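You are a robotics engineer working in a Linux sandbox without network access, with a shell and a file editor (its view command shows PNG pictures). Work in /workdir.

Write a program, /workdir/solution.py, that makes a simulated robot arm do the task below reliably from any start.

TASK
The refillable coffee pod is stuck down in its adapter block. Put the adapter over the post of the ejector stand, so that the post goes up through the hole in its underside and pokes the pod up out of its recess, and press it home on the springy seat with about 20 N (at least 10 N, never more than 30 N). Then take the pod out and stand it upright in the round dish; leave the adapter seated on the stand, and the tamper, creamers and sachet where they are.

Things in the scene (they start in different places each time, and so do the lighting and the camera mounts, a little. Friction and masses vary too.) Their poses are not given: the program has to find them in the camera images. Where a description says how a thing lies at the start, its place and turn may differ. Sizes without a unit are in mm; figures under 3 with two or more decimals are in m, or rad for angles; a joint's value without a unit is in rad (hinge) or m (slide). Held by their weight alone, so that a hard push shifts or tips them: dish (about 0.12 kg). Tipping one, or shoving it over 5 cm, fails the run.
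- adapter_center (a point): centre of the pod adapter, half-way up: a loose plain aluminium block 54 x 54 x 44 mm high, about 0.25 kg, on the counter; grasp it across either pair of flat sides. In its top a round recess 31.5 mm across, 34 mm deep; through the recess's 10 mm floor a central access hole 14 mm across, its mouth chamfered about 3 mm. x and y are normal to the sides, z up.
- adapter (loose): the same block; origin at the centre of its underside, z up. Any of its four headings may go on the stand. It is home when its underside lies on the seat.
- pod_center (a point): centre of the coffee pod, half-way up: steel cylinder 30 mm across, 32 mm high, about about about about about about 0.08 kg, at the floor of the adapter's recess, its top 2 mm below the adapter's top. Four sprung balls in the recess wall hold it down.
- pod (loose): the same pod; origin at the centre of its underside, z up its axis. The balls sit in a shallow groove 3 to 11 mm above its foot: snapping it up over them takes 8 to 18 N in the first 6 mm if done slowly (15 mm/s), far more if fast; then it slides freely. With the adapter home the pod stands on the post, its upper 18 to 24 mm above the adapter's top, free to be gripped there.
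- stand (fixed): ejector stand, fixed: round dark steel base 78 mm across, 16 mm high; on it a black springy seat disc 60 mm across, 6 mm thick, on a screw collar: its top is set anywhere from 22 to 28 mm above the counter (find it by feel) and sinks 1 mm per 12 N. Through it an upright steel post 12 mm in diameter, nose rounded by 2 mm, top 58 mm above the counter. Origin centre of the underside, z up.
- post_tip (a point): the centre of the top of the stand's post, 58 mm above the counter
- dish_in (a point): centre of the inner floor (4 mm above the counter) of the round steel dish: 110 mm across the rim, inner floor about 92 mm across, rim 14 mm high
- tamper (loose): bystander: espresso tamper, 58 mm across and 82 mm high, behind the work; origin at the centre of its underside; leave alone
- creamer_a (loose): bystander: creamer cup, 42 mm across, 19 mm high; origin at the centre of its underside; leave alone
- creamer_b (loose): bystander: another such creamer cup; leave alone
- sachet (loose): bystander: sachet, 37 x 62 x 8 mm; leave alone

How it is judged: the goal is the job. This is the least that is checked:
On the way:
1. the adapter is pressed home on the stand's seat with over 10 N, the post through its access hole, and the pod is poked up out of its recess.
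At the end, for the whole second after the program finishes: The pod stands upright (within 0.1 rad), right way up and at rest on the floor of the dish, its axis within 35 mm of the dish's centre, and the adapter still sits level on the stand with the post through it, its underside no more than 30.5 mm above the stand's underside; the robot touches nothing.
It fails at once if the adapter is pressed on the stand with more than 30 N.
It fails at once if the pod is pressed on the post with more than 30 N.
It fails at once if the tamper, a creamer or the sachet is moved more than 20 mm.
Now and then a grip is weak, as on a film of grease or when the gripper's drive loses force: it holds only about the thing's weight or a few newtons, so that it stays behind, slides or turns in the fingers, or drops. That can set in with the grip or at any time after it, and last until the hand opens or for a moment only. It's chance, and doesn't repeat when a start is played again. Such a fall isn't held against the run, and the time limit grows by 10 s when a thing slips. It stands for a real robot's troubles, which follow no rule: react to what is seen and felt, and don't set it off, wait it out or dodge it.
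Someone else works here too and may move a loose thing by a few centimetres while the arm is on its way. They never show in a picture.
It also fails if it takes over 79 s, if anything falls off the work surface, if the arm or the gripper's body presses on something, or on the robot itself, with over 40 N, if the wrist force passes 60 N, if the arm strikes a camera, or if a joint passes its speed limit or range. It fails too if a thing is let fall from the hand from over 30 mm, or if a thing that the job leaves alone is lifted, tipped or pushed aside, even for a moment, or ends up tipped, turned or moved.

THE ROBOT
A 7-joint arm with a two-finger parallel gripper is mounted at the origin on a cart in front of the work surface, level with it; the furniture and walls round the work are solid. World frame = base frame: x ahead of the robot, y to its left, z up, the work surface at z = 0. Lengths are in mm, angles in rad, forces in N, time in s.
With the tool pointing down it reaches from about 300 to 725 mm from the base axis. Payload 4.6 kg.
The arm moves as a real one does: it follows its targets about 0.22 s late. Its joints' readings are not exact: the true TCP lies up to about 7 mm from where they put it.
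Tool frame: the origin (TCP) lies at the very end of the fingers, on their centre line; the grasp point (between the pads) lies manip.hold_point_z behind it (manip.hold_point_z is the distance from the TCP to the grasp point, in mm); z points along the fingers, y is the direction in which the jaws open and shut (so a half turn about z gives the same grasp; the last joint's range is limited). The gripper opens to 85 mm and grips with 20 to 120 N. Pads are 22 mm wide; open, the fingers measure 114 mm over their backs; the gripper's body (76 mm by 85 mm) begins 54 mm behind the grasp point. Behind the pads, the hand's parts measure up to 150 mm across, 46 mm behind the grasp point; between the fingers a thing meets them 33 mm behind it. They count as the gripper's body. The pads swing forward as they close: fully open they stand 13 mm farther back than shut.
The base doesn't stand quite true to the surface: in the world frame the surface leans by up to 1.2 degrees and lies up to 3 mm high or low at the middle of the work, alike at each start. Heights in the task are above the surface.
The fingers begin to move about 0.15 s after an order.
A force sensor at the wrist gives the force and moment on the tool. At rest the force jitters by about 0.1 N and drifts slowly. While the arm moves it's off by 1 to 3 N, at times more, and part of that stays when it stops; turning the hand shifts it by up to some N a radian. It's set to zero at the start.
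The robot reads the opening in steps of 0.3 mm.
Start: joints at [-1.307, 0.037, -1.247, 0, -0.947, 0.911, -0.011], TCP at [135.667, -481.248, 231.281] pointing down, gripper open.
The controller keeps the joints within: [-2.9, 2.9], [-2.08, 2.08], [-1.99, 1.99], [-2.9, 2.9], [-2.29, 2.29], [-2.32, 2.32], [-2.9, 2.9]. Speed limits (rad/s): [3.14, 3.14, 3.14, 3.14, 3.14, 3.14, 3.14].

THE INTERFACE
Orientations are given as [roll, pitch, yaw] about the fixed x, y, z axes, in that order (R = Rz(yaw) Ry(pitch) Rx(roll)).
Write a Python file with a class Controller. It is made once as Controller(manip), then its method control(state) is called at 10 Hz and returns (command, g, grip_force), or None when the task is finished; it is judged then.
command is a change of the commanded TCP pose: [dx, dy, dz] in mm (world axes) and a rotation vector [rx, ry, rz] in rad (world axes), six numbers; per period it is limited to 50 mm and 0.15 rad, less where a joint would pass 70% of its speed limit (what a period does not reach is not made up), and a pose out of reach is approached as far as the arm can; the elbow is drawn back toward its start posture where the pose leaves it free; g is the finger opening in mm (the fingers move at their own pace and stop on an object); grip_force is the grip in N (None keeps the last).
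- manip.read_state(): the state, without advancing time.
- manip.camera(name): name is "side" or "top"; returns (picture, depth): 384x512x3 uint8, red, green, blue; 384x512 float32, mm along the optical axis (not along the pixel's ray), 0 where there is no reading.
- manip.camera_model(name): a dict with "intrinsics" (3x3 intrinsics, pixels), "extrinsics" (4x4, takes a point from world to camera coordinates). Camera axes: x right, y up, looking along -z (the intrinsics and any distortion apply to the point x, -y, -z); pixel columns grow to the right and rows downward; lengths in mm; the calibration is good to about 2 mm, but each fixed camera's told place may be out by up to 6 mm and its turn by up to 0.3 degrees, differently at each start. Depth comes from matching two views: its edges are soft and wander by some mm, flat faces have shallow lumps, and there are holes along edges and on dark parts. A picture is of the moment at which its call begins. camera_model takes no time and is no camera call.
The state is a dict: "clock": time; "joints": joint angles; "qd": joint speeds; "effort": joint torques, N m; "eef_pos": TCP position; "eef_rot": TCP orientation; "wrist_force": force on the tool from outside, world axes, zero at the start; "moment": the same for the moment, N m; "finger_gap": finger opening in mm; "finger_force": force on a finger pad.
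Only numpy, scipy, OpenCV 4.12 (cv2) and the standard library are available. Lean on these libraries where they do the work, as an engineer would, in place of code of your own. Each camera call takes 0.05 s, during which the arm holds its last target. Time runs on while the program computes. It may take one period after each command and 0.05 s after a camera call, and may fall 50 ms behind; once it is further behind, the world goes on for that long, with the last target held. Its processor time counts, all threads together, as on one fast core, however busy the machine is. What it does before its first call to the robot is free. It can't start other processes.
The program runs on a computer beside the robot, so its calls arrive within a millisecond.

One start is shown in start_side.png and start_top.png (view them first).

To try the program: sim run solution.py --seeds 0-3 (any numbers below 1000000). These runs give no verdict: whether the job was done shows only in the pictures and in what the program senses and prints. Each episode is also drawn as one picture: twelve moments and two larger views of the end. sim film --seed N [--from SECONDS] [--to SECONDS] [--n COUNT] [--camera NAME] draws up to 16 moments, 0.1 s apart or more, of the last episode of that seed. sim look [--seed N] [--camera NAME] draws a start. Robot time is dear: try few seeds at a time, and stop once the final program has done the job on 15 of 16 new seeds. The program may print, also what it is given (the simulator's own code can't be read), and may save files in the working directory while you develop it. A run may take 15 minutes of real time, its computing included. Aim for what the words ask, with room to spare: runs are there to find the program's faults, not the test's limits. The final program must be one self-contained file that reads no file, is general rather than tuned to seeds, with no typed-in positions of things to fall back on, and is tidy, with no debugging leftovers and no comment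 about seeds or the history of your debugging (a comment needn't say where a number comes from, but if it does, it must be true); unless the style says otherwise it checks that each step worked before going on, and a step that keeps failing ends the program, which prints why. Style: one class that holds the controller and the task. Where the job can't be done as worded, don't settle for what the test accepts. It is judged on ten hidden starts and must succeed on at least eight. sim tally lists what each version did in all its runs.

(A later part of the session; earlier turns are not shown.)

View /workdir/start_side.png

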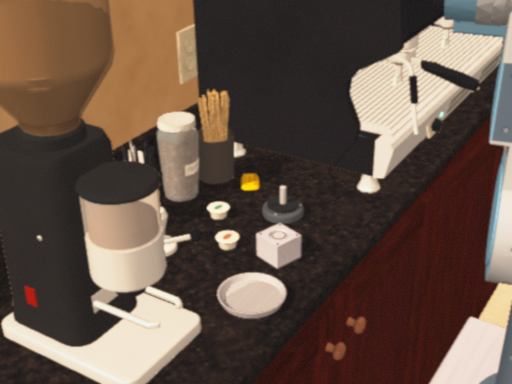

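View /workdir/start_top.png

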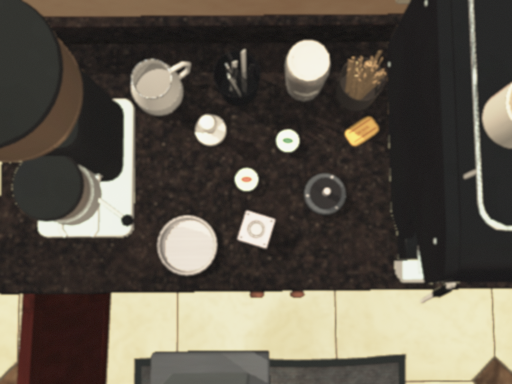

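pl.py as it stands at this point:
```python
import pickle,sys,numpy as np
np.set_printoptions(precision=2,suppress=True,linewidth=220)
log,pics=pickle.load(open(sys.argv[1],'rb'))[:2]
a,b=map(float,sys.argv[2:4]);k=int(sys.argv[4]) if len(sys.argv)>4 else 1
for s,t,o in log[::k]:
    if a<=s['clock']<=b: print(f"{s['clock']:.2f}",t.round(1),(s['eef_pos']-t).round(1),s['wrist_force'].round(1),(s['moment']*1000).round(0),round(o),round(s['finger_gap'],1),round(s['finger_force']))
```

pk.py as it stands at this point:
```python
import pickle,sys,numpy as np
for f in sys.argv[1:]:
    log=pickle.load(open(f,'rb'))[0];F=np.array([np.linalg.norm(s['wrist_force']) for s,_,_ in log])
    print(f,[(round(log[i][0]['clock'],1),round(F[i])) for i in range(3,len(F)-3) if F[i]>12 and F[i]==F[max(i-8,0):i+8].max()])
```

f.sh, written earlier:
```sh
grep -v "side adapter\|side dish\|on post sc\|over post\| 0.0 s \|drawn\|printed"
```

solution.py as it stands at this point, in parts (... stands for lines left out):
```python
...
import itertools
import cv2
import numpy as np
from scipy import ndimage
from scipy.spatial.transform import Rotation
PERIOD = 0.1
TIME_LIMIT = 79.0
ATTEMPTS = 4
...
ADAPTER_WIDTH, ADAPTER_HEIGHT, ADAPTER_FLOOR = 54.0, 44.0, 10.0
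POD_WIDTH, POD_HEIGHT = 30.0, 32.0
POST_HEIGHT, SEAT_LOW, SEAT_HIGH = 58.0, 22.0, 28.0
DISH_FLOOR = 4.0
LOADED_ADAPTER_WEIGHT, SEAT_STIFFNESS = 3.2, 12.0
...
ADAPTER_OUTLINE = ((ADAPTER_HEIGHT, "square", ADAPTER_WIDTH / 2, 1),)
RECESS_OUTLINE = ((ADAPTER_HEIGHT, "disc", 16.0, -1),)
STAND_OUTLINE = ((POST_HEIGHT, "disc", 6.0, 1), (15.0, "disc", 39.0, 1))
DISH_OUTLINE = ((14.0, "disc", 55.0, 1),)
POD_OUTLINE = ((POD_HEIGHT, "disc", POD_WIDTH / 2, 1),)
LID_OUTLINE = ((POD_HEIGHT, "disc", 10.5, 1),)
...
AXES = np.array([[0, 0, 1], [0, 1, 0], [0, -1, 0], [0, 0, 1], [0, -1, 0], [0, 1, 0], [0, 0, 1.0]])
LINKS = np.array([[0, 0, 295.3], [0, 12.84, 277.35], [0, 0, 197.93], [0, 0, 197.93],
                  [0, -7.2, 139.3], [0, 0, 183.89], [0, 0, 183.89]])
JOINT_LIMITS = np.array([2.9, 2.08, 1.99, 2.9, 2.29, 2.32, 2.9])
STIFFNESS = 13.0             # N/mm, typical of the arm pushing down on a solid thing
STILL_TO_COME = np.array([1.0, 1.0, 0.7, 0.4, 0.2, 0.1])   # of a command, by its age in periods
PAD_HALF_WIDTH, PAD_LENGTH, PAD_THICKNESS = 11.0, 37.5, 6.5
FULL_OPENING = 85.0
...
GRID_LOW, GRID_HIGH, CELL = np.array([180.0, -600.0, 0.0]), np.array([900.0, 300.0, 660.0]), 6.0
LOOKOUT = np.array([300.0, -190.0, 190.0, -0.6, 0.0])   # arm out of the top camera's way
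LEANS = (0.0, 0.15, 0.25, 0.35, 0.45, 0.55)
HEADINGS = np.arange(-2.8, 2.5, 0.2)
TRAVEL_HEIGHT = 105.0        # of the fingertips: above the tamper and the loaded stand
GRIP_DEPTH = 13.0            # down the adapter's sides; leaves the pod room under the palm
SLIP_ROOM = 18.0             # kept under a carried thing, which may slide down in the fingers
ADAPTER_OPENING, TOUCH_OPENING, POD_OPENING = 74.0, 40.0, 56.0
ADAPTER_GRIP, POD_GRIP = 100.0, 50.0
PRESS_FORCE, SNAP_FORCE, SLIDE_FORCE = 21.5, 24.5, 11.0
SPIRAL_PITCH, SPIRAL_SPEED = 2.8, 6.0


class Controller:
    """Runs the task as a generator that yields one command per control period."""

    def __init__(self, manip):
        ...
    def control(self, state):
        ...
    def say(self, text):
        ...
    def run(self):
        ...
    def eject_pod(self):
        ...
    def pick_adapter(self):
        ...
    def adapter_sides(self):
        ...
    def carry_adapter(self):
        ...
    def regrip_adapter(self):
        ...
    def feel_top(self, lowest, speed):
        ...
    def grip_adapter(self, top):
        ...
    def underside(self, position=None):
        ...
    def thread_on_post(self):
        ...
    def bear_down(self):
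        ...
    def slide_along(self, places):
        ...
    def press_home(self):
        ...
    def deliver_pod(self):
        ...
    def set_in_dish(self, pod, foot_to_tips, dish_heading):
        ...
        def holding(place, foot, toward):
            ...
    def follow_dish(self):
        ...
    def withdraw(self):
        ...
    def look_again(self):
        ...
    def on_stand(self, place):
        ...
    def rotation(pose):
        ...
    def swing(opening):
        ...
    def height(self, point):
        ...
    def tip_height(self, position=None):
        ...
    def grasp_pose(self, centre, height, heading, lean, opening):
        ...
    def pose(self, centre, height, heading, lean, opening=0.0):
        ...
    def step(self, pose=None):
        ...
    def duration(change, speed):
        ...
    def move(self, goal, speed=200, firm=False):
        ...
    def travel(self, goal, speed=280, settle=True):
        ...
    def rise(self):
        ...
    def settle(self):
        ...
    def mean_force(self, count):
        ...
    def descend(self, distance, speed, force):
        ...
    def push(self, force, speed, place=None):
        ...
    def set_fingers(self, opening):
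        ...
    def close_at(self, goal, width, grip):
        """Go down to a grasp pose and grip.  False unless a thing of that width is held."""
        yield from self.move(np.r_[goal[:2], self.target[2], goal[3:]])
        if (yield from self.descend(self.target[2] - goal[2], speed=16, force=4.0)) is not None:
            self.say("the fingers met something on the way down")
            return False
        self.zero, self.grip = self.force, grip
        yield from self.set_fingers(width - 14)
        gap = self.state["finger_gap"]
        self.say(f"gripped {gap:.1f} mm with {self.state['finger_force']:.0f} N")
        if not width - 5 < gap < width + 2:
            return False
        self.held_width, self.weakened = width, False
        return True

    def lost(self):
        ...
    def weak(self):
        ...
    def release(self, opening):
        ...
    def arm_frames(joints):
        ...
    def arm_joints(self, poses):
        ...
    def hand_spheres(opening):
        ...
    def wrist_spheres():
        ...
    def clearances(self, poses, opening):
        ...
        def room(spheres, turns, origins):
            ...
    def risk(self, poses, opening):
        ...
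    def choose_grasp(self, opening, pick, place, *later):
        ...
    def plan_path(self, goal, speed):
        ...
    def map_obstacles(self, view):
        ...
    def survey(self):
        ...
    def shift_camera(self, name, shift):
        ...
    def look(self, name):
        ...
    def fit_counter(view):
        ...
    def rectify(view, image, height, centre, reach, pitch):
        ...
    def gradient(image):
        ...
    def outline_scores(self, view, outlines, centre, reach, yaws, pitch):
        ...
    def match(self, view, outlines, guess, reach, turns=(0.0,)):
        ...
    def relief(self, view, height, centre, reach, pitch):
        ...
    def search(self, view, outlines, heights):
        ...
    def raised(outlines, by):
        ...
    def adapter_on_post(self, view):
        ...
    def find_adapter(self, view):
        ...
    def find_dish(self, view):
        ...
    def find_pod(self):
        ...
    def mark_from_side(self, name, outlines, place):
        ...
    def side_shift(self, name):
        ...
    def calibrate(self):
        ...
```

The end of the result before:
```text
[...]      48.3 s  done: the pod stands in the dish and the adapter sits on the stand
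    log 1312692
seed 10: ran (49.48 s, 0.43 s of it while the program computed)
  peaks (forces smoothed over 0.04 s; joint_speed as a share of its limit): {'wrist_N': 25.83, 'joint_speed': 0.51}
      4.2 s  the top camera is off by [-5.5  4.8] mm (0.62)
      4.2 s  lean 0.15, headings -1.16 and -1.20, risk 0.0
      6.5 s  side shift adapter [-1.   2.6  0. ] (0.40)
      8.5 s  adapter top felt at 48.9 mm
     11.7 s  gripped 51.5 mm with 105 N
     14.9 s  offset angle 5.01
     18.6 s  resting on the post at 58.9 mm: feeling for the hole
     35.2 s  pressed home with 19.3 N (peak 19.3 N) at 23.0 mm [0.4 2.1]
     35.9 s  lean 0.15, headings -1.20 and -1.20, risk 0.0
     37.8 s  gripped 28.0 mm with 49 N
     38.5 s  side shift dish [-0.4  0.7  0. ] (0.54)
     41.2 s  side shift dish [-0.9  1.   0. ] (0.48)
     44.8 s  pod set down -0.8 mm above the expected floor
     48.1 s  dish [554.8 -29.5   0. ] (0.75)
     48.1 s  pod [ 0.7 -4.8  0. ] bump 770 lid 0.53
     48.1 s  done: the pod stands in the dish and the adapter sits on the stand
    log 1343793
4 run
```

```bash
cd /workdir; python3 pl.py d/r1315238.pkl 17.2 25 2 | cut -c1-75; echo;  python3 pl.py d/r1335308.pkl 20.2 28 2| cut -c1-75; echo; python3 pl.py d/r1315238.pkl 30 33 1 | cut -c1-75;python3 pk.py d/r1315238.pkl d/r1343793.pkl
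```

```text
17.39 [ 433.4 -169.6   91.5] [ 0.  -0.2  2.1] [ 3.4 -2.6 -4.2] [ -82. -126.
17.59 [ 433.4 -169.6   90.3] [ 0.  -0.2  2. ] [ 3.2 -2.2 -4.4] [ -73. -122.
17.79 [ 433.3 -169.5   91.2] [ 0.4 -0.3  0.6] [ 0.5 -0.4 12. ] [278. 436.  
17.99 [ 433.1 -169.4   90.6] [ 0.7 -0.5  1.3] [ 0.4 -0.5 12.3] [209. 493.  
18.19 [ 432.9 -169.3   90.9] [ 0.9 -0.6  0.9] [ 0.3 -0.6 17.9] [168. 476.  
18.39 [ 432.8 -169.2   90.7] [ 1.  -0.6  1.2] [ 1.2 -1.7 16. ] [-33. 295.  
18.59 [ 432.  -170.4   91.4] [1.8 0.7 0.4] [ 1.5 -1.8 16.8] [-106.  190.   
18.79 [ 432.7 -171.4   91.2] [1.  1.6 0.7] [ 2.5 -1.6 11.8] [-19.  16.   8.
18.99 [ 433.9 -171.8   91.7] [-0.3  1.2  0.2] [ 2.9  1.5 14.9] [695. -96.  
19.19 [ 435.1 -171.4   91.7] [-1.1  0.3  0.1] [ 0.9  0.4 12.8] [422. 361.  
19.39 [ 435.9 -170.6   91.8] [-1.2 -0.9  0. ] [ 0.6 -0.9 10. ] [124. 439.  
19.59 [ 436.3 -169.4   91.8] [-0.7 -1.9  0. ] [ 1.  -3.2  7.7] [-388.  370.
19.79 [ 436.1 -168.2   91.8] [ 0.3 -2.3  0. ] [ 2.  -4.1  6.9] [-601.  123.
19.99 [ 435.5 -167.2   91.8] [ 1.4 -2.3  0.1] [ 2.5 -4.1  6. ] [-575.  121.
20.19 [ 434.5 -166.5   91.4] [ 2.2 -1.9  0.6] [ 4.1 -3.2  1.6] [-328. -293.
20.39 [ 433.4 -166.1   91.5] [ 2.1 -1.1  0.4] [ 4.7 -3.6  4.7] [-410. -425.
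20.59 [ 432.2 -166.2   91.4] [ 2.2 -0.4  0.5] [ 5.6 -3.2  5.2] [-329. -544.
20.79 [ 431.1 -166.7   91.4] [2.4 0.4 0.5] [ 5.3 -3.3  5.6] [-324. -578.   
20.99 [ 430.2 -167.4   91.4] [2.3 1.3 0.5] [ 5.5 -2.   6.4] [ -86. -644.   
21.19 [ 429.5 -168.5   91.5] [1.8 1.8 0.5] [ 5.5 -1.1  7.2] [ 113. -582.   
21.39 [ 429.2 -169.6   91.5] [1.3 2.2 0.5] [ 4.8 -0.3  7.6] [ 268. -517.   
21.59 [ 429.3 -170.8   91.6] [0.6 2.3 0.4] [4.3 0.1 7.9] [ 383. -386.   38.
21.79 [ 429.7 -172.    91.7] [-0.1  2.4  0.3] [4.4 0.8 9.3] [ 455. -410.   
21.99 [ 430.3 -173.    92. ] [-0.9  2.4 -0.1] [ 3.6  1.2 12.6] [ 614. -275.
22.19 [ 431.2 -173.8   92. ] [-1.7  2.3 -0. ] [ 2.7  0.9 10.1] [529. -43.  
22.39 [ 432.3 -174.3   92.2] [-2.3  2.  -0.2] [ 1.3  0.2 10.2] [399. 194.  
22.59 [ 433.5 -174.5   92.2] [-2.6  1.5 -0.2] [ 1.  -0.6  9. ] [220. 286.  
22.79 [ 434.7 -174.5   92.2] [-2.8  1.  -0.2] [ 1.1 -1.2  7.4] [115. 299.  
22.99 [ 435.9 -174.1   92.2] [-2.9  0.3 -0.3] [ 1.  -1.   6.5] [112. 280.  
23.19 [ 436.9 -173.5   92. ] [-2.9 -0.4 -0.2] [ 1.2 -2.6  4.7] [-150.  246.
23.39 [ 437.8 -172.7   91.4] [-2.2 -1.   0.2] [ 3.2 -2.8 -4.5] [-235. -164.
23.59 [ 438.4 -171.7   90.6] [-1.7 -1.5  0.9] [ 1.4 -5.8 -3.7] [-898.  360.
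23.79 [ 436.9 -173.3   89.6] [0.3 0.4 1.5] [-1.6 -9.2 -2.3] [-1646.   928. 
23.99 [ 436.6 -173.8   88.4] [0.5 0.7 2.3] [-0.2 -8.3 -2.7] [-1428.   608. 
24.19 [ 436.5 -174.1   87.2] [0.3 0.5 2.4] [ 1.6 -5.  -3.6] [-693.  207.   
24.39 [ 436.5 -174.1   86. ] [0.1 0.3 2.1] [ 2.5 -3.2 -4. ] [-308.   42.   
24.59 [ 436.5 -174.1   84.8] [0.2 0.  2.3] [ 3.2 -2.3 -3.7] [-104.  -89.   
24.79 [ 436.5 -174.1   83.6] [ 0.1 -0.1  2.2] [ 2.9 -2.4 -4.2] [ -72. -105.
24.99 [ 436.5 -174.1   82.4] [ 0.1 -0.1  2.1] [ 2.9 -2.5 -4.3] [ -86. -112.

20.34 [555.6 -19.1  88.2] [ 0.  -0.1  2. ] [-1.5 -4.4 -5.7] [-895.  613.  1
20.54 [555.6 -19.1  87. ] [ 0.  -0.1  2. ] [-1.5 -4.4 -5.5] [-890.  619.  1
20.74 [555.6 -19.1  87.3] [ 0.4 -0.1  1.1] [-3.4 -4.7  4. ] [-270.  339.  2
20.94 [555.4 -19.1  86.8] [ 1.  -0.1  1.6] [-4.4 -4.3  8.9] [ 35. 189. 303.
21.14 [555.2 -19.1  86.7] [ 1.3 -0.1  1.6] [-5.  -4.2 11.9] [262. 107. 341.
21.34 [554.8 -19.1  86.8] [1.7 0.  1.5] [-5.8 -5.1 16.5] [360.  31. 355.] 4
21.54 [554.6 -19.2  86.7] [2.  0.1 1.7] [-5.1 -5.5 14.6] [187.  -5. 284.] 4
21.74 [554.2 -19.9  87.3] [2.3 0.8 1. ] [-4.4 -5.  14.8] [ 330. -211.  265.
21.94 [554.9 -20.9  87.1] [1.4 1.6 1.2] [-1.  -2.   9.9] [ 585. -478.  254.
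22.14 [556.1 -21.3  87.5] [0.2 1.5 0.8] [-1.9 -0.6 12.1] [ 968. -508.  375.
22.34 [557.2 -20.9  87.7] [-0.8  1.1  0.6] [-4.7 -2.  11.9] [718. -37. 454.
22.54 [558.1 -20.1  87.7] [-0.8 -0.3  0.6] [-4.3 -3.4  8.6] [241. 203. 374.
22.74 [558.4 -18.9  87.7] [-0.1 -1.2  0.6] [-3.8 -5.5  6.8] [-291.  212.  1
22.94 [558.3 -17.7  87.7] [ 0.6 -1.6  0.7] [-2.2 -6.6  5.1] [-592.  -43.   
23.14 [557.7 -16.7  87.7] [ 1.6 -1.6  0.8] [-2.6 -6.1  3.7] [-609.  148.   
23.34 [556.7 -15.9  87.6] [ 2.5 -1.8  0.9] [-0.6 -5.7  3.4] [-613. -189.  -
23.54 [555.5 -15.6  87.6] [ 2.8 -1.3  0.9] [-0.3 -5.7  4.2] [-533. -317.  -
23.74 [554.3 -15.7  87.6] [ 3.  -0.5  0.9] [-0.1 -5.5  4.2] [-485. -387.  -
23.94 [553.2 -16.1  87.6] [3.  0.6 0.9] [ 0.3 -5.3  5.1] [-384. -496.  -47.
24.14 [552.3 -16.9  87.6] [2.7 1.4 0.9] [ 0.6 -4.   5.6] [-105. -593.   36.
24.34 [551.7 -17.9  87.7] [2.3 1.9 0.8] [ 0.2 -2.5  6.5] [ 156. -581.  112.
24.54 [551.4 -19.1  87.7] [1.8 2.1 0.7] [-0.3 -1.8  6.8] [ 357. -476.  222.
24.74 [551.4 -20.3  87.8] [1.3 2.1 0.6] [-0.3 -1.5  7.6] [ 493. -541.  238.
24.94 [551.8 -21.5  88. ] [0.5 2.2 0.4] [-0.1 -1.5  9.3] [ 612. -682.  239.
25.14 [552.5 -22.5  88.1] [-0.3  2.4  0.3] [-1.3 -1.4  8.9] [ 638. -454.  3
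25.34 [553.4 -23.2  88.2] [-1.1  2.4  0.1] [-2.2 -1.4  8.9] [ 640. -325.  3
25.54 [554.5 -23.8  88.3] [-1.8  2.3 -0. ] [-3.6 -1.9  8.8] [491. -71. 401.
25.74 [555.7 -24.   88.3] [-2.1  1.8 -0. ] [-3.9 -2.8  7. ] [229. 129. 370.
25.94 [556.9 -24.   88.2] [-2.3  1.1 -0.1] [-3.3 -3.2  3.9] [-13. 231. 311.
26.14 [555.5 -23.7  87.4] [0.  0.  0.1] [-2.2 -4.7 -5.7] [-976.  668.  102.
26.34 [555.4 -23.8  86.2] [ 0.8 -0.1  1.3] [-3.6 -5.5 -6.2] [-1162.   987. 
26.54 [555.4 -23.8  85. ] [0.4 0.  2. ] [-1.9 -5.2 -5.5] [-1045.   676.    
26.74 [555.4 -23.8  83.8] [-0.1 -0.   2.1] [-1.6 -4.5 -5.7] [-879.  631.  1
26.94 [555.4 -23.8  82.6] [-0.1 -0.   2.3] [-1.7 -4.3 -5.9] [-890.  610.  1
27.14 [555.4 -23.8  81.4] [-0.  -0.1  2.1] [-1.5 -4.2 -5.7] [-876.  607.  1
27.34 [555.4 -23.8  80.2] [-0.  -0.1  2.1] [-1.8 -4.1 -5.6] [-893.  619.  1
27.54 [555.4 -23.8  79. ] [-0.  -0.1  2. ] [-1.7 -4.2 -5.6] [-891.  628.  1
27.74 [555.4 -23.8  77.8] [ 0.  -0.1  2. ] [-1.7 -4.5 -5.6] [-899.  618.  1
27.94 [555.4 -23.8  76.4] [ 0.  -0.2  2.2] [-1.7 -4.3 -5.9] [-904.  623.  1

30.09 [ 436.5 -174.1   59.9] [ 0.  -0.1  1.2] [ 3.1 -2.3 -3.3] [-60. -89.  
30.19 [ 436.5 -174.1   59.6] [ 0.  -0.2  1.2] [ 3.  -2.3 -3.1] [ -77. -103.
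30.29 [ 436.5 -174.1   59.3] [ 0.  -0.1  1.2] [ 3.1 -2.  -3.3] [-77. -83.  
30.39 [ 436.5 -174.1   59. ] [ 0.  -0.1  1.2] [ 3.1 -2.4 -3.3] [-88. -85.  
30.49 [ 436.5 -174.1   58.7] [ 0.  -0.1  1.2] [ 3.1 -2.1 -3. ] [-83. -93.  
30.59 [ 436.5 -174.1   58.3] [ 0.  -0.2  1.2] [ 3.3 -2.1 -3.3] [-80. -87.  
30.69 [ 436.5 -174.1   58. ] [ 0.  -0.1  1.2] [ 3.  -2.5 -3.2] [-99. -92.  
30.79 [ 436.5 -174.1   57.7] [ 0.  -0.1  1.2] [ 3.  -2.1 -3.1] [-92. -82.  
30.89 [ 436.5 -174.1   57.4] [ 0.  -0.1  1.2] [ 2.9 -2.4 -3. ] [-97. -84.  
30.99 [ 436.5 -174.1   57.1] [ 0.  -0.1  1.2] [ 3.  -1.8 -1.8] [ -8. -79.  
31.09 [ 436.5 -174.1   56.9] [ 0.  -0.2  1.1] [ 2.7 -1.3  0.2] [121.  33.  
31.19 [ 436.5 -174.    56.8] [ 0.1 -0.2  1. ] [ 2.1 -0.9  2.9] [211. 182.  
31.29 [ 436.4 -174.    56.6] [ 0.1 -0.2  1. ] [ 1.4 -0.6  5.3] [225. 321.  
31.39 [ 436.4 -173.9   56.5] [ 0.2 -0.3  0.9] [ 0.9 -0.8  7.3] [237. 406.  
31.49 [ 436.3 -173.9   56.4] [ 0.3 -0.3  0.9] [ 0.8 -0.9  8.5] [239. 463.  
31.59 [ 436.2 -173.8   56.3] [ 0.4 -0.4  0.9] [ 0.8 -0.9  9.6] [202. 474.  
31.69 [ 436.2 -173.8   56.2] [ 0.5 -0.4  0.9] [ 0.8 -1.  10.9] [158. 486.  
31.79 [ 436.1 -173.8   56.2] [ 0.5 -0.4  0.8] [ 0.7 -1.3 12.3] [132. 476.  
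31.89 [ 436.  -173.7   56.2] [ 0.6 -0.4  0.7] [ 1.  -1.3 13.6] [ 97. 450.  
31.99 [ 436.  -173.7   56.2] [ 0.6 -0.4  0.7] [ 1.2 -1.8 14.4] [ 72. 431.  
32.09 [ 435.9 -173.7   56.1] [ 0.7 -0.4  0.7] [ 1.3 -1.7 14.3] [ 62. 405.  
32.19 [ 435.9 -173.7   56.1] [ 0.7 -0.5  0.7] [ 1.2 -1.7 14.7] [ 37. 373.  
32.29 [ 435.9 -173.7   56. ] [ 0.7 -0.5  0.8] [ 1.6 -1.9 14.8] [ 27. 343.  
32.39 [ 436.  -173.8   56.6] [ 0.5 -0.3  0.1] [ 1.7 -1.8 15.1] [  5. 310.  
32.49 [ 436.4 -174.    57.8] [ 0.2 -0.1 -1. ] [ 1.7 -1.8 14.8] [ 13. 316.  
32.59 [ 436.6 -174.1   58.4] [ 0.   0.  -1.6] [ 1.5 -2.  14.8] [ 18. 339.  
32.69 [ 436.6 -174.1   58.4] [ 0.  -0.  -1.5] [-0.  -1.3 13.9] [172. 632.  
32.79 [ 436.6 -174.1   58.4] [ 0.  -0.  -1.1] [ 0.1 -1.6  9. ] [132. 573.  
32.89 [ 436.6 -174.1   58.4] [ 0.1 -0.  -0.9] [ 3.  -2.2  0.3] [-66. -99.  
32.99 [ 436.6 -174.1   58.4] [ 0.3 -0.1 -0.5] [ 3.2 -2.4  0. ] [ -71. -101.
d/r1315238.pkl [(8.7, 17), (11.7, 15), (18.2, 18), (21.9, 13), (32.4, 15), (42.0, 13)]
d/r1343793.pkl [(8.5, 18), (18.3, 20), (35.3, 15), (44.8, 13)]
```

```bash
cd /workdir; cat solution.py > ex6.py; cat >> ex6.py <<'E'
_D=Controller
class Controller(_D):
    def grip_adapter(s,top):
        yield from s.move(s.target+[0,0,3,0,0]); raise RuntimeError('after feel')
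E
cat solution.py > ex7.py; cat >> ex7.py <<'E'
_D=Controller
class Controller(_D):
    def feel_top(s,lowest,speed): return (yield from super().feel_top(lowest,3))
    def carry_adapter(s):
        yield from s.step(); raise RuntimeError('after grip')
E
sim run ex6.py --seeds 0 | grep peaks; sim run ex7.py --seeds 0 | grep "peaks\|gripped"
```

```text
  peaks (forces smoothed over 0.04 s; joint_speed as a share of its limit): {'wrist_N': 16.82, 'joint_speed': 0.52}
  peaks (forces smoothed over 0.04 s; joint_speed as a share of its limit): {'wrist_N': 28.05, 'joint_speed': 0.52}
     13.9 s  gripped 51.3 mm with 105 N
```

```bash
cd /workdir; python3 - <<'E'
exec(open('ed.py').read())
rep('''        self.zero, self.grip = self.force, grip
        yield from self.set_fingers(width - 14)
''','''        # The pads swing downward as they close, so they close softly while the hand rises a little.
        self.zero, self.grip = self.force, LIGHT_GRIP
        for opening in (width + 6, width + 6, width + 2, width - 2, width - 6):
            self.opening = opening
            yield from self.step()
        self.opening = width - 14
        for self.grip in np.linspace(LIGHT_GRIP, grip, 4):
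            yield from self.step(self.target + [0, 0, 0.15, 0, 0])
        for _ in range(2):
            yield from self.step()
''')
rep("        for self.grip in np.linspace(LIGHT_GRIP, grip, 4):\n","        for force in np.linspace(LIGHT_GRIP, grip, 4):\n            self.grip = force\n")
rep("ADAPTER_GRIP, POD_GRIP = 100.0, 50.0","ADAPTER_GRIP, POD_GRIP, LIGHT_GRIP = 100.0, 50.0, 20.0")
rep("PRESS_FORCE, SNAP_FORCE, SLIDE_FORCE = 21.5,","PRESS_FORCE, SNAP_FORCE, SLIDE_FORCE = 22.0,")
save()
E
cat solution.py tail.py > dev.py; sim run dev.py --seeds 11-18 | sh f.sh
```

```text
seed 11: ran (41.71 s, 0.46 s of it while the program computed)
  peaks (forces smoothed over 0.04 s; joint_speed as a share of its limit): {'wrist_N': 24.4, 'joint_speed': 0.56}
      4.2 s  the top camera is off by [-11.3   0.4] mm (0.59)
      4.2 s  lean 0.25, headings -1.83 and -1.80, risk 0.0
      6.4 s  side shift adapter [-0.1 -0.3  0. ] (0.40)
      8.3 s  adapter top felt at 48.3 mm
     12.2 s  gripped 51.5 mm with 101 N
     26.4 s  pressed home with 19.9 N (peak 23.1 N) at 23.2 mm [-0.1 -0. ]
     27.1 s  lean 0.25, headings -1.80 and -1.60, risk 0.0
     29.6 s  gripped 28.0 mm with 50 N
     30.2 s  side shift dish [ 0.1 -0.   0. ] (0.75)
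     33.6 s  side shift dish [0. 0. 0.] (0.63)
     37.0 s  pod set down -0.2 mm above the expected floor
     40.3 s  dish [561.3 -45.7   0. ] (0.68)
     40.3 s  pod [-1.4 -1.6  0. ] bump 788 lid 0.48
     40.3 s  done: the pod stands in the dish and the adapter sits on the stand
    log 1301974
seed 12: ran (53.78 s, 0.62 s of it while the program computed)
  peaks (forces smoothed over 0.04 s; joint_speed as a share of its limit): {'wrist_N': 18.78, 'joint_speed': 0.53}
      4.2 s  the top camera is off by [-5.   5.6] mm (0.66)
      4.2 s  lean 0.45, headings -1.41 and -1.60, risk 0.0
      6.0 s  side shift adapter [0.1 0.2 0. ] (0.54)
      8.0 s  adapter top felt at 48.0 mm
     12.0 s  gripped 53.7 mm with 9 N
     12.1 s  the hold on the adapter is poor: setting it down
     16.2 s  adapter [ 5.6003e+02 -1.6685e+02  1.5000e-01] (0.65, 0.54)
     16.2 s  dish [ 486.9 -335.     0. ] (0.73)
     16.2 s  lean 0.45, headings -1.42 and -1.60, risk 0.0
     19.0 s  side shift adapter [0.1 0.1 0. ] (0.58)
     21.5 s  adapter top felt at 44.0 mm
     25.5 s  gripped 51.8 mm with 101 N
     39.3 s  pressed home with 20.0 N (peak 20.0 N) at 24.6 mm [-0.3  0.1]
     40.0 s  lean 0.45, headings -1.60 and -1.60, risk 0.0
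     42.5 s  gripped 29.6 mm with 6 N
     43.1 s  side shift dish [-0.6 -0.4  0. ] (0.57)
     46.3 s  side shift dish [-0.1 -0.2  0. ] (0.62)
     49.2 s  pod set down 3.9 mm above the expected floor
     52.3 s  dish [ 486.9 -335.     0. ] (0.73)
     52.3 s  pod [-0.4  3.   0. ] bump 544 lid 0.43
     52.3 s  done: the pod stands in the dish and the adapter sits on the stand
    log 1340782
seed 13: ran (48.62 s, 0.57 s of it while the program computed)
  peaks (forces smoothed over 0.04 s; joint_speed as a share of its limit): {'wrist_N': 17.66, 'joint_speed': 0.51}; upsets: ['dish was moved 32 mm at 2.8 s']
      4.1 s  the top camera is off by [-0.8  3.9] mm (0.60)
      4.1 s  lean 0.15, headings 0.15 and -0.60, risk 0.0
      7.4 s  side shift adapter [ 11.2 -39.2   0. ] (0.21)
      7.4 s  the adapter is not where it was seen
     11.0 s  adapter [ 6.664e+02 -7.797e+01  1.500e-01] (0.63, 0.68)
     11.0 s  dish [ 444.2 -119.9    0. ] (0.70)
     11.0 s  lean 0.15, headings 0.15 and -0.60, risk 0.0
     14.5 s  side shift adapter [ 11.  -39.2   0. ] (0.21)
     16.4 s  adapter top felt at 48.8 mm
     20.2 s  gripped 51.5 mm with 102 N
     35.0 s  pressed home with 20.3 N (peak 20.3 N) at 25.1 mm [-0.1 -0.1]
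     35.7 s  lean 0.15, headings -0.60 and -1.00, risk 0.0
     38.2 s  gripped 28.0 mm with 49 N
     38.8 s  side shift dish [0.2 0.2 0. ] (0.68)
     41.2 s  side shift dish [-0.4  0.5  0. ] (0.50)
     44.5 s  pod set down 0.4 mm above the expected floor
     47.2 s  dish [ 444.2 -119.9    0. ] (0.70)
     47.2 s  pod [ 0.9 -0.2  0. ] bump 968 lid 0.49
     47.2 s  done: the pod stands in the dish and the adapter sits on the stand
    log 1330643
seed 14: ran (40.22 s, 0.37 s of it while the program computed)
  peaks (forces smoothed over 0.04 s; joint_speed as a share of its limit): {'wrist_N': 27.46, 'joint_speed': 0.54}
      4.2 s  the top camera is off by [-6.6  7.8] mm (0.64)
      4.2 s  lean 0.25, headings -1.85 and -1.60, risk 0.0
      6.3 s  side shift adapter [-1.3  0.1  0. ] (0.27)
      8.3 s  adapter top felt at 48.1 mm
     12.2 s  gripped 51.8 mm with 100 N
     25.8 s  pressed home with 19.8 N (peak 19.8 N) at 28.0 mm [ 0. -1.]
     26.5 s  lean 0.25, headings -1.60 and -1.60, risk 0.0
     29.0 s  gripped 27.8 mm with 49 N
     29.6 s  side shift dish [-0.4  0.3  0. ] (0.60)
     32.2 s  side shift dish [-0.1 -0.   0. ] (0.54)
     35.5 s  pod set down 0.4 mm above the expected floor
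     38.8 s  dish [ 571.5 -144.7    0. ] (0.73)
     38.8 s  pod [-0.2  1.3  0. ] bump 732 lid 0.59
     38.8 s  done: the pod stands in the dish and the adapter sits on the stand
    log 1302064
seed 15: ran (40.09 s, 0.44 s of it while the program computed)
  peaks (forces smoothed over 0.04 s; joint_speed as a share of its limit): {'wrist_N': 30.7, 'joint_speed': 0.5}
      4.1 s  the top camera is off by [-5.   5.6] mm (0.63)
      4.1 s  lean 0.15, headings -2.68 and -2.40, risk 0.0
      6.6 s  side shift adapter [ 0.2 -0.2  0. ] (0.48)
      8.8 s  adapter top felt at 47.3 mm
     12.6 s  gripped 51.5 mm with 100 N
     26.7 s  pressed home with 20.9 N (peak 23.6 N) at 23.9 mm [ 0.2 -0. ]
     27.4 s  lean 0.15, headings -2.40 and -2.40, risk 0.0
     29.9 s  gripped 29.6 mm with 5 N
     30.5 s  side shift dish [-0.1  0.4  0. ] (0.67)
     32.6 s  side shift dish [-0.3  0.   0. ] (0.63)
     35.6 s  pod set down 4.6 mm above the expected floor
     38.7 s  dish [ 559. -134.    0.] (0.75)
     38.7 s  pod [-1.4 -0.1  0. ] bump 817 lid 0.46
     38.7 s  done: the pod stands in the dish and the adapter sits on the stand
    log 1310714
seed 16: ran (42.78 s, 0.43 s of it while the program computed)
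  peaks (forces smoothed over 0.04 s; joint_speed as a share of its limit): {'wrist_N': 15.73, 'joint_speed': 0.61}; upsets: ['dish was moved 20 mm at 2.6 s']
      4.3 s  the top camera is off by [-7.4 -2.9] mm (0.68)
      4.3 s  lean 0.25, headings -0.49 and 0.40, risk 0.0
      6.8 s  side shift adapter [0.6 0.  0. ] (0.39)
      9.0 s  adapter top felt at 47.1 mm
     12.9 s  gripped 51.5 mm with 102 N
     27.2 s  pressed home with 19.6 N (peak 19.6 N) at 26.2 mm [ 0.  -0.1]
     27.9 s  lean 0.25, headings 0.40 and -1.40, risk 0.0
     30.4 s  gripped 27.8 mm with 50 N
     31.0 s  side shift dish [19.5 -3.7  0. ] (0.70)
     31.0 s  the dish has moved by [19. -4.] mm
     34.8 s  side shift dish [ 0.8 -1.6  0. ] (0.46)
     38.3 s  pod set down -0.1 mm above the expected floor
     41.4 s  dish [ 521.7 -298.4    0. ] (0.71)
     41.4 s  pod [-0.2  0.4  0. ] bump 666 lid 0.47
     41.4 s  done: the pod stands in the dish and the adapter sits on the stand
    log 1343039
seed 17: ran (45.23 s, 0.48 s of it while the program computed)
  peaks (forces smoothed over 0.04 s; joint_speed as a share of its limit): {'wrist_N': 23.85, 'joint_speed': 0.58}
      4.2 s  the top camera is off by [-10.4   5.4] mm (0.66)
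      4.2 s  lean 0.35, headings 1.40 and -1.00, risk 0.0
      9.2 s  side shift adapter [0.3 0.3 0. ] (0.38)
     11.3 s  adapter top felt at 47.2 mm
     15.3 s  gripped 51.8 mm with 101 N
     30.7 s  pressed home with 19.7 N (peak 19.7 N) at 29.4 mm [-0.2  0.1]
     31.4 s  lean 0.35, headings -1.00 and -1.20, risk 0.0
     33.9 s  gripped 27.8 mm with 49 N
     34.5 s  side shift dish [0.1 0.1 0. ] (0.76)
     37.5 s  side shift dish [-0.4  0.8  0. ] (0.50)
     40.9 s  pod set down -0.3 mm above the expected floor
     43.8 s  dish [ 492.9 -127.1    0. ] (0.75)
     43.8 s  pod [-0.9 -4.5  0. ] bump 536 lid 0.47
     43.8 s  done: the pod stands in the dish and the adapter sits on the stand
    log 1317379
seed 18: ran (39.38 s, 0.42 s of it while the program computed)
  peaks (forces smoothed over 0.04 s; joint_speed as a share of its limit): {'wrist_N': 27.53, 'joint_speed': 0.48}; upsets: ['dish was moved 35 mm at 2.7 s']
      4.3 s  the top camera is off by [-2.8  7. ] mm (0.53)
      4.3 s  lean 0.25, headings -1.97 and -2.00, risk 0.0
      6.5 s  side shift adapter [-1.4 -0.3  0. ] (0.28)
      8.6 s  adapter top felt at 47.5 mm
     12.5 s  gripped 51.8 mm with 100 N
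     25.3 s  pressed home with 19.8 N (peak 19.8 N) at 27.3 mm [ 0.  -0.1]
     26.0 s  lean 0.25, headings -2.00 and -0.60, risk 0.0
     28.5 s  gripped 29.9 mm with 2 N
     29.1 s  side shift dish [29.7 16.4  0. ] (0.62)
     29.1 s  the dish has moved by [30. 16.] mm
     32.1 s  side shift dish [-0.6  1.7  0. ] (0.36)
     35.1 s  pod set down 4.1 mm above the expected floor
     38.0 s  dish [ 491.5 -301.4    0. ] (0.73)
     38.0 s  pod [0.2 2.8 0. ] bump 793 lid 0.50
     38.0 s  done: the pod stands in the dish and the adapter sits on the stand
    log 1333797
8 run
```

```bash
cd /workdir; python3 pk.py d/r1310714.pkl d/r1302064.pkl d/r1333797.pkl d/r1301974.pkl; python3 pl.py d/r1310714.pkl 11.3 13;echo; python3 pl.py d/r1310714.pkl 25 30.6; echo;  python3 pl.py d/r1310714.pkl 35 36.3
```

```text
d/r1310714.pkl [(8.9, 22), (12.4, 26), (26.4, 20), (35.7, 21)]
d/r1302064.pkl [(8.3, 23), (12.1, 23), (25.9, 17)]
d/r1333797.pkl [(8.7, 15), (12.4, 23), (25.3, 16)]
d/r1301974.pkl [(8.3, 14), (12.2, 21), (25.6, 22), (37.0, 13)]
11.39 [ 426.2 -104.3   31.6] [-0.  -0.1  0.9] [ 0.9 -1.7  0.1] [103. -85.  30.] 74 74.0 0
11.49 [ 426.2 -104.3   31.6] [ 0.  -0.1  0.5] [ 1.  -1.9 -0.1] [103. -77.  38.] 60 74.0 0
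11.59 [ 426.2 -104.3   31.6] [ 0.  -0.1  0.3] [ 0.8 -1.7  0. ] [ 86. -83.  42.] 60 74.0 0
11.69 [ 426.2 -104.3   31.6] [ 0.  -0.1  0.2] [ 0.9 -1.7  0.1] [ 93. -63.  50.] 56 68.4 0
11.79 [ 426.2 -104.3   31.6] [ 0.  -0.1  0.2] [ 1.  -1.8  0. ] [ 89. -69.  33.] 52 60.1 0
11.89 [ 426.2 -104.3   31.6] [ 0.  -0.1  0.2] [ 0.8 -1.7  0.1] [ 97. -84.  53.] 48 56.3 0
11.99 [ 426.2 -104.3   31.7] [ 0.1 -0.1  0.1] [-1.2 -0.1 19.1] [160. 677. -72.] 40 53.7 19
12.09 [ 426.2 -104.3   31.9] [ 0.1 -0.2 -0. ] [-1.5  0.5 17. ] [267. 766. -62.] 40 53.7 19
12.19 [ 426.2 -104.3   32. ] [ 0.2 -0.2 -0. ] [-2.1  0.9 22.7] [ 316. 1107.  -75.] 40 52.9 45
12.29 [ 426.2 -104.3   32.2] [ 0.2 -0.2  0. ] [-2.5  1.  24.4] [ 340. 1149.  -68.] 40 52.3 73
12.39 [ 426.2 -104.3   32.2] [ 0.3 -0.2  0.2] [-2.7  1.4 26.2] [ 389. 1283.  -95.] 40 51.5 100
12.49 [ 426.2 -104.3   32.2] [ 0.3 -0.2  0.3] [-2.8  1.3 25.2] [ 390. 1269.  -78.] 40 51.5 100
12.59 [ 426.2 -104.3   34.3] [ 0.3 -0.2 -1.9] [-2.9  1.3 23.9] [ 392. 1254.  -82.] 40 51.5 100
12.69 [ 426.2 -104.3   40. ] [ 0.3 -0.2 -7.6] [-3.  1. 21.] [ 434. 1220.  -82.] 40 51.5 100
12.79 [ 426.2 -104.3   48.5] [  0.3  -0.2 -15.9] [ 0.5 -1.3 -2.9] [150. -83.  31.] 40 51.5 104
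12.89 [ 426.2 -104.3   58.7] [ -0.3  -0.1 -24.1] [ 0.7 -1.9 -5.4] [ 153. -177.   32.] 40 51.5 105
12.99 [ 426.2 -104.3   69.9] [ -0.4  -0.1 -29.4] [ 0.8 -2.1 -5. ] [ 157. -197.   30.] 40 51.5 105

25.09 [ 544.8 -235.4   55.8] [ 0.  -0.1  1.2] [ 0.8 -1.3 -3.7] [ 158. -131.   32.] 40 51.3 106
25.19 [ 544.8 -235.4   55.5] [ 0.  -0.1  1.2] [ 0.9 -1.  -3.4] [ 171. -127.   32.] 40 51.3 106
25.29 [ 544.8 -235.4   55.2] [ 0.  -0.1  1.2] [ 0.7 -1.3 -3.6] [ 158. -128.   44.] 40 51.3 106
25.39 [ 544.8 -235.4   54.9] [ 0.  -0.1  1.2] [ 0.9 -1.4 -3.5] [ 177. -137.   25.] 40 51.3 106
25.49 [ 544.8 -235.4   54.6] [ 0.  -0.1  1.2] [ 0.9 -1.4 -3.4] [ 166. -138.   23.] 40 51.3 106
25.59 [ 544.8 -235.4   54.2] [ 0.  -0.1  1.2] [ 1.  -0.8 -2.1] [237. -83.  17.] 40 51.3 106
25.69 [ 544.8 -235.4   54. ] [ 0.1 -0.1  1.2] [ 0.8 -0.  -0.4] [355.  13.  -1.] 40 51.3 106
25.79 [ 544.8 -235.3   53.9] [ 0.1 -0.2  1.2] [0.3 0.6 2.2] [418. 184. -29.] 40 51.3 106
25.89 [ 544.8 -235.3   53.7] [ 0.1 -0.2  1.1] [-0.2  1.   4.4] [457. 335. -40.] 40 51.3 107
25.99 [ 544.8 -235.2   53.6] [ 0.2 -0.3  1.1] [-0.4  1.4  6.6] [486. 454. -62.] 40 51.3 107
26.09 [ 544.7 -235.    53.5] [ 0.2 -0.5  1. ] [-0.9  2.6  9.6] [692. 555. -81.] 40 51.3 107
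26.19 [ 544.6 -234.8   53.6] [ 0.3 -0.7  1. ] [-0.8  4.  13. ] [ 888.  677. -116.] 40 51.3 108
26.29 [ 544.6 -234.6   53.7] [ 0.4 -0.9  0.9] [-0.8  5.2 16.7] [1049.  789. -126.] 40 51.3 108
26.39 [ 544.5 -234.3   53.8] [ 0.5 -1.2  0.8] [-1.   5.8 19.3] [1107.  882. -125.] 40 51.3 109
26.49 [ 544.4 -234.1   53.7] [ 0.5 -1.4  0.8] [-1.2  3.6 18.2] [678. 930. -44.] 40 51.3 109
26.59 [ 544.4 -234.    53.6] [ 0.6 -1.4  0.9] [-1.5  1.7 17.2] [389. 897.   3.] 40 51.3 108
26.69 [ 544.5 -234.3   54.3] [ 0.5 -1.1  0.2] [-1.4  0.6 16.6] [208. 882.  38.] 40 51.3 108
26.79 [ 544.8 -235.    55.6] [ 0.2 -0.4 -1.1] [-1.1  0.2 16. ] [120. 848.  57.] 40 51.3 108
26.89 [ 545.  -235.4   56.3] [-0.   0.  -1.7] [-0.9  0.1 14.9] [143. 803.  55.] 40 51.3 108
26.99 [ 545.  -235.4   56.3] [ 0.   0.  -1.7] [-1.9  0.1  8. ] [244. 816. -22.] 74 51.3 107
27.09 [ 545.  -235.4   56.3] [-0.   0.  -1.3] [-1.9 -0.3  2.7] [227. 597. -16.] 74 51.3 107
27.19 [ 545.  -235.4   56.3] [ 0.2 -0.1 -1. ] [ 0.9 -1.4  0.3] [114. -49.  16.] 74 57.1 0
27.29 [ 545.  -235.4   56.3] [ 0.3 -0.3 -0.4] [ 0.8 -1.4  0.2] [ 94. -62.  28.] 74 71.6 0
27.39 [ 545.1 -235.3   61.7] [ 0.1 -0.3 -5.5] [ 0.7 -1.2  0.1] [125. -58.  22.] 74 74.0 0
27.49 [ 545.2 -235.2   71.9] [ -0.1  -0.5 -15.4] [ 0.8 -1.1 -0.4] [115. -53.  30.] 74 74.0 0
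27.59 [ 545.3 -235.1   77.3] [ -0.5  -0.5 -19.4] [ 0.7 -1.2 -1. ] [113. -62.  29.] 74 74.0 0
27.69 [ 545.3 -235.1   77.3] [ -0.6  -0.5 -14. ] [ 0.6 -1.  -0.4] [117. -61.  30.] 56 74.0 0
27.79 [ 545.3 -235.1   77.3] [-0.2 -0.7 -7.1] [ 1.  -1.2  0.3] [111. -47.  34.] 56 74.0 0
27.89 [ 545.3 -235.1   77.3] [ 0.  -0.7 -2.8] [ 0.8 -1.3  0.2] [115. -65.  29.] 56 68.4 0
27.99 [ 545.3 -235.1   77.3] [-0.1 -0.7 -1.1] [ 0.8 -1.3  0.2] [108. -56.  22.] 56 56.3 0
28.09 [ 545.3 -235.1   77.3] [-0.2 -0.5 -0.4] [ 0.8 -1.3 -0.1] [120. -43.  33.] 56 56.1 0
28.19 [ 545.3 -235.1   77.3] [-0.1 -0.4 -0.1] [ 0.9 -1.1 -0. ] [117. -61.  18.] 56 56.1 0
28.29 [ 545.3 -235.1   77.3] [-0.1 -0.3  0. ] [ 0.8 -1.2 -0. ] [115. -66.  33.] 56 56.1 0
28.39 [ 545.3 -235.1   77.3] [-0.1 -0.3  0.1] [ 0.8 -1.3 -0. ] [113. -59.  26.] 56 56.1 0
28.49 [ 545.3 -235.1   77.3] [-0.1 -0.2  0.1] [ 0.8 -1.2 -0.1] [119. -57.  18.] 56 56.1 0
28.59 [ 545.3 -235.1   77.3] [-0.1 -0.2  0.2] [ 0.9 -1.   0.1] [121. -58.  28.] 56 56.1 0
28.69 [ 545.3 -235.1   77.3] [-0.1 -0.2  0.2] [ 0.8 -1.4  0.2] [113. -52.  28.] 56 56.1 0
28.79 [ 545.3 -235.1   77.3] [-0.  -0.1  0.2] [ 0.9 -1.4  0.1] [114. -63.  35.] 36 56.1 0
28.89 [ 545.3 -235.1   77.3] [-0.1 -0.1  0.2] [ 0.8 -1.5  0. ] [111. -62.  17.] 36 56.1 0
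28.99 [ 545.3 -235.1   77.3] [-0.1 -0.1  0.2] [ 1.  -1.1 -0.3] [113. -61.  17.] 32 50.2 0
29.09 [ 545.3 -235.1   77.3] [-0.1 -0.1  0.2] [ 0.8 -1.5 -0.2] [115. -63.  27.] 28 36.6 0
29.19 [ 545.3 -235.1   77.3] [-0.1 -0.1  0.2] [ 0.8 -1.2 -0.2] [110. -61.  24.] 24 32.3 0
29.29 [ 545.3 -235.1   77.5] [-0.1 -0.1  0.2] [ 0.3 -0.6  1.8] [174.  45.   8.] 16 29.1 20
29.39 [ 545.3 -235.1   77.6] [-0.1 -0.1  0. ] [ 0.9 -1.5  0.1] [ 98. -66.  27.] 16 29.1 20
29.49 [ 545.3 -235.1   77.8] [-0.1 -0.1 -0.1] [ 0.8 -1.   1.5] [127. -10.  25.] 16 28.6 32
29.59 [ 545.3 -235.1   77.9] [-0.  -0.1 -0.2] [ 0.9 -1.2  1.5] [129. -41.  20.] 16 28.3 40
29.69 [ 545.3 -235.1   77.9] [-0.1 -0.1 -0.1] [ 1.4 -1.3  1.6] [  88. -126.   35.] 16 28.0 50
29.79 [ 545.3 -235.1   77.9] [-0.2 -0.1 -0.1] [ 1.  -1.6 -0.1] [ 84. -85.  22.] 16 29.6 6
29.89 [ 545.3 -235.1   80.2] [-0.2 -0.  -2.4] [ 0.9 -1.4 -0.4] [112. -74.  30.] 16 29.6 5
29.99 [ 545.3 -235.1   86.1] [-0.2 -0.  -8.1] [ 0.7 -1.3 -0.5] [125. -50.  32.] 16 29.6 5
30.09 [ 545.3 -235.1   93.6] [ -0.   -0.1 -14.7] [ 0.9 -1.1 -1. ] [136. -65.  28.] 16 29.6 5
30.19 [ 545.3 -235.1  101.2] [  0.4  -0.2 -19.3] [ 0.8 -1.4 -0.9] [ 132. -103.   33.] 16 28.6 29
30.29 [ 545.3 -235.1  107. ] [  0.3  -0.2 -19.9] [ 0.9 -1.1 -1.2] [123. -74.  39.] 16 27.8 51
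30.39 [ 545.3 -235.1  109.3] [  0.3  -0.1 -15.7] [ 0.7 -1.2 -0.9] [124. -73.  32.] 16 27.8 51
30.49 [ 545.7 -231.6  109.3] [-0.1 -3.5 -9.2] [ 0.5 -1.3 -0.9] [134. -67.  35.] 16 27.8 51

35.09 [ 558.5 -134.5   27. ] [ 0.  -0.   2.7] [ 0.6 -1.4 -0.7] [113. -81.  33.] 16 27.8 51
35.19 [ 558.5 -134.5   26.2] [ 0.  -0.   2.7] [ 0.7 -1.2 -0.6] [125. -85.  29.] 16 27.8 51
35.29 [ 558.5 -134.5   25.4] [ 0.  -0.   2.7] [ 0.7 -1.2 -0.8] [120. -67.  29.] 16 27.8 51
35.39 [ 558.5 -134.5   24.6] [0.  0.  2.7] [ 0.9 -1.2  0.2] [100. -56.  27.] 16 27.8 51
35.49 [ 558.5 -134.5   27.9] [ 0.2 -0.  -0.8] [-1.6 -0.6 13.5] [-57. 700. -37.] 16 27.8 53
35.59 [ 558.5 -134.5   27.9] [ 0.4 -0.1 -0.8] [-3.  -0.2 20.3] [-127. 1087.  -59.] 56 27.8 53
35.69 [ 558.5 -134.5   27.9] [ 0.4 -0.1 -0.8] [-2.8 -0.4 20.5] [-147. 1074.  -68.] 56 27.8 53
35.79 [ 558.5 -134.5   27.9] [ 0.4 -0.1 -0.8] [ 0.8 -1.   0.6] [100. -52.  30.] 56 33.6 0
35.89 [ 558.5 -134.5   27.9] [ 0.4 -0.1 -0.8] [ 0.7 -1.   0.2] [100. -52.  29.] 56 48.3 0
35.99 [ 558.5 -134.5   32.4] [ 0.2 -0.  -5.3] [ 0.7 -1.2  0.3] [114. -58.  42.] 56 56.1 0
36.09 [ 558.5 -134.5   43.9] [ -0.2  -0.  -16.6] [ 1. -1.  0.] [106. -65.  25.] 56 56.1 0
36.19 [ 558.5 -134.5   59.7] [ -0.2  -0.1 -30.4] [ 0.9 -1.2 -0.7] [108. -54.  15.] 56 56.1 0
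36.29 [ 558.5 -134.5   76.8] [ -0.2  -0.1 -41.6] [ 0.9 -1.2 -0.3] [107. -58.  23.] 56 56.1 0
```

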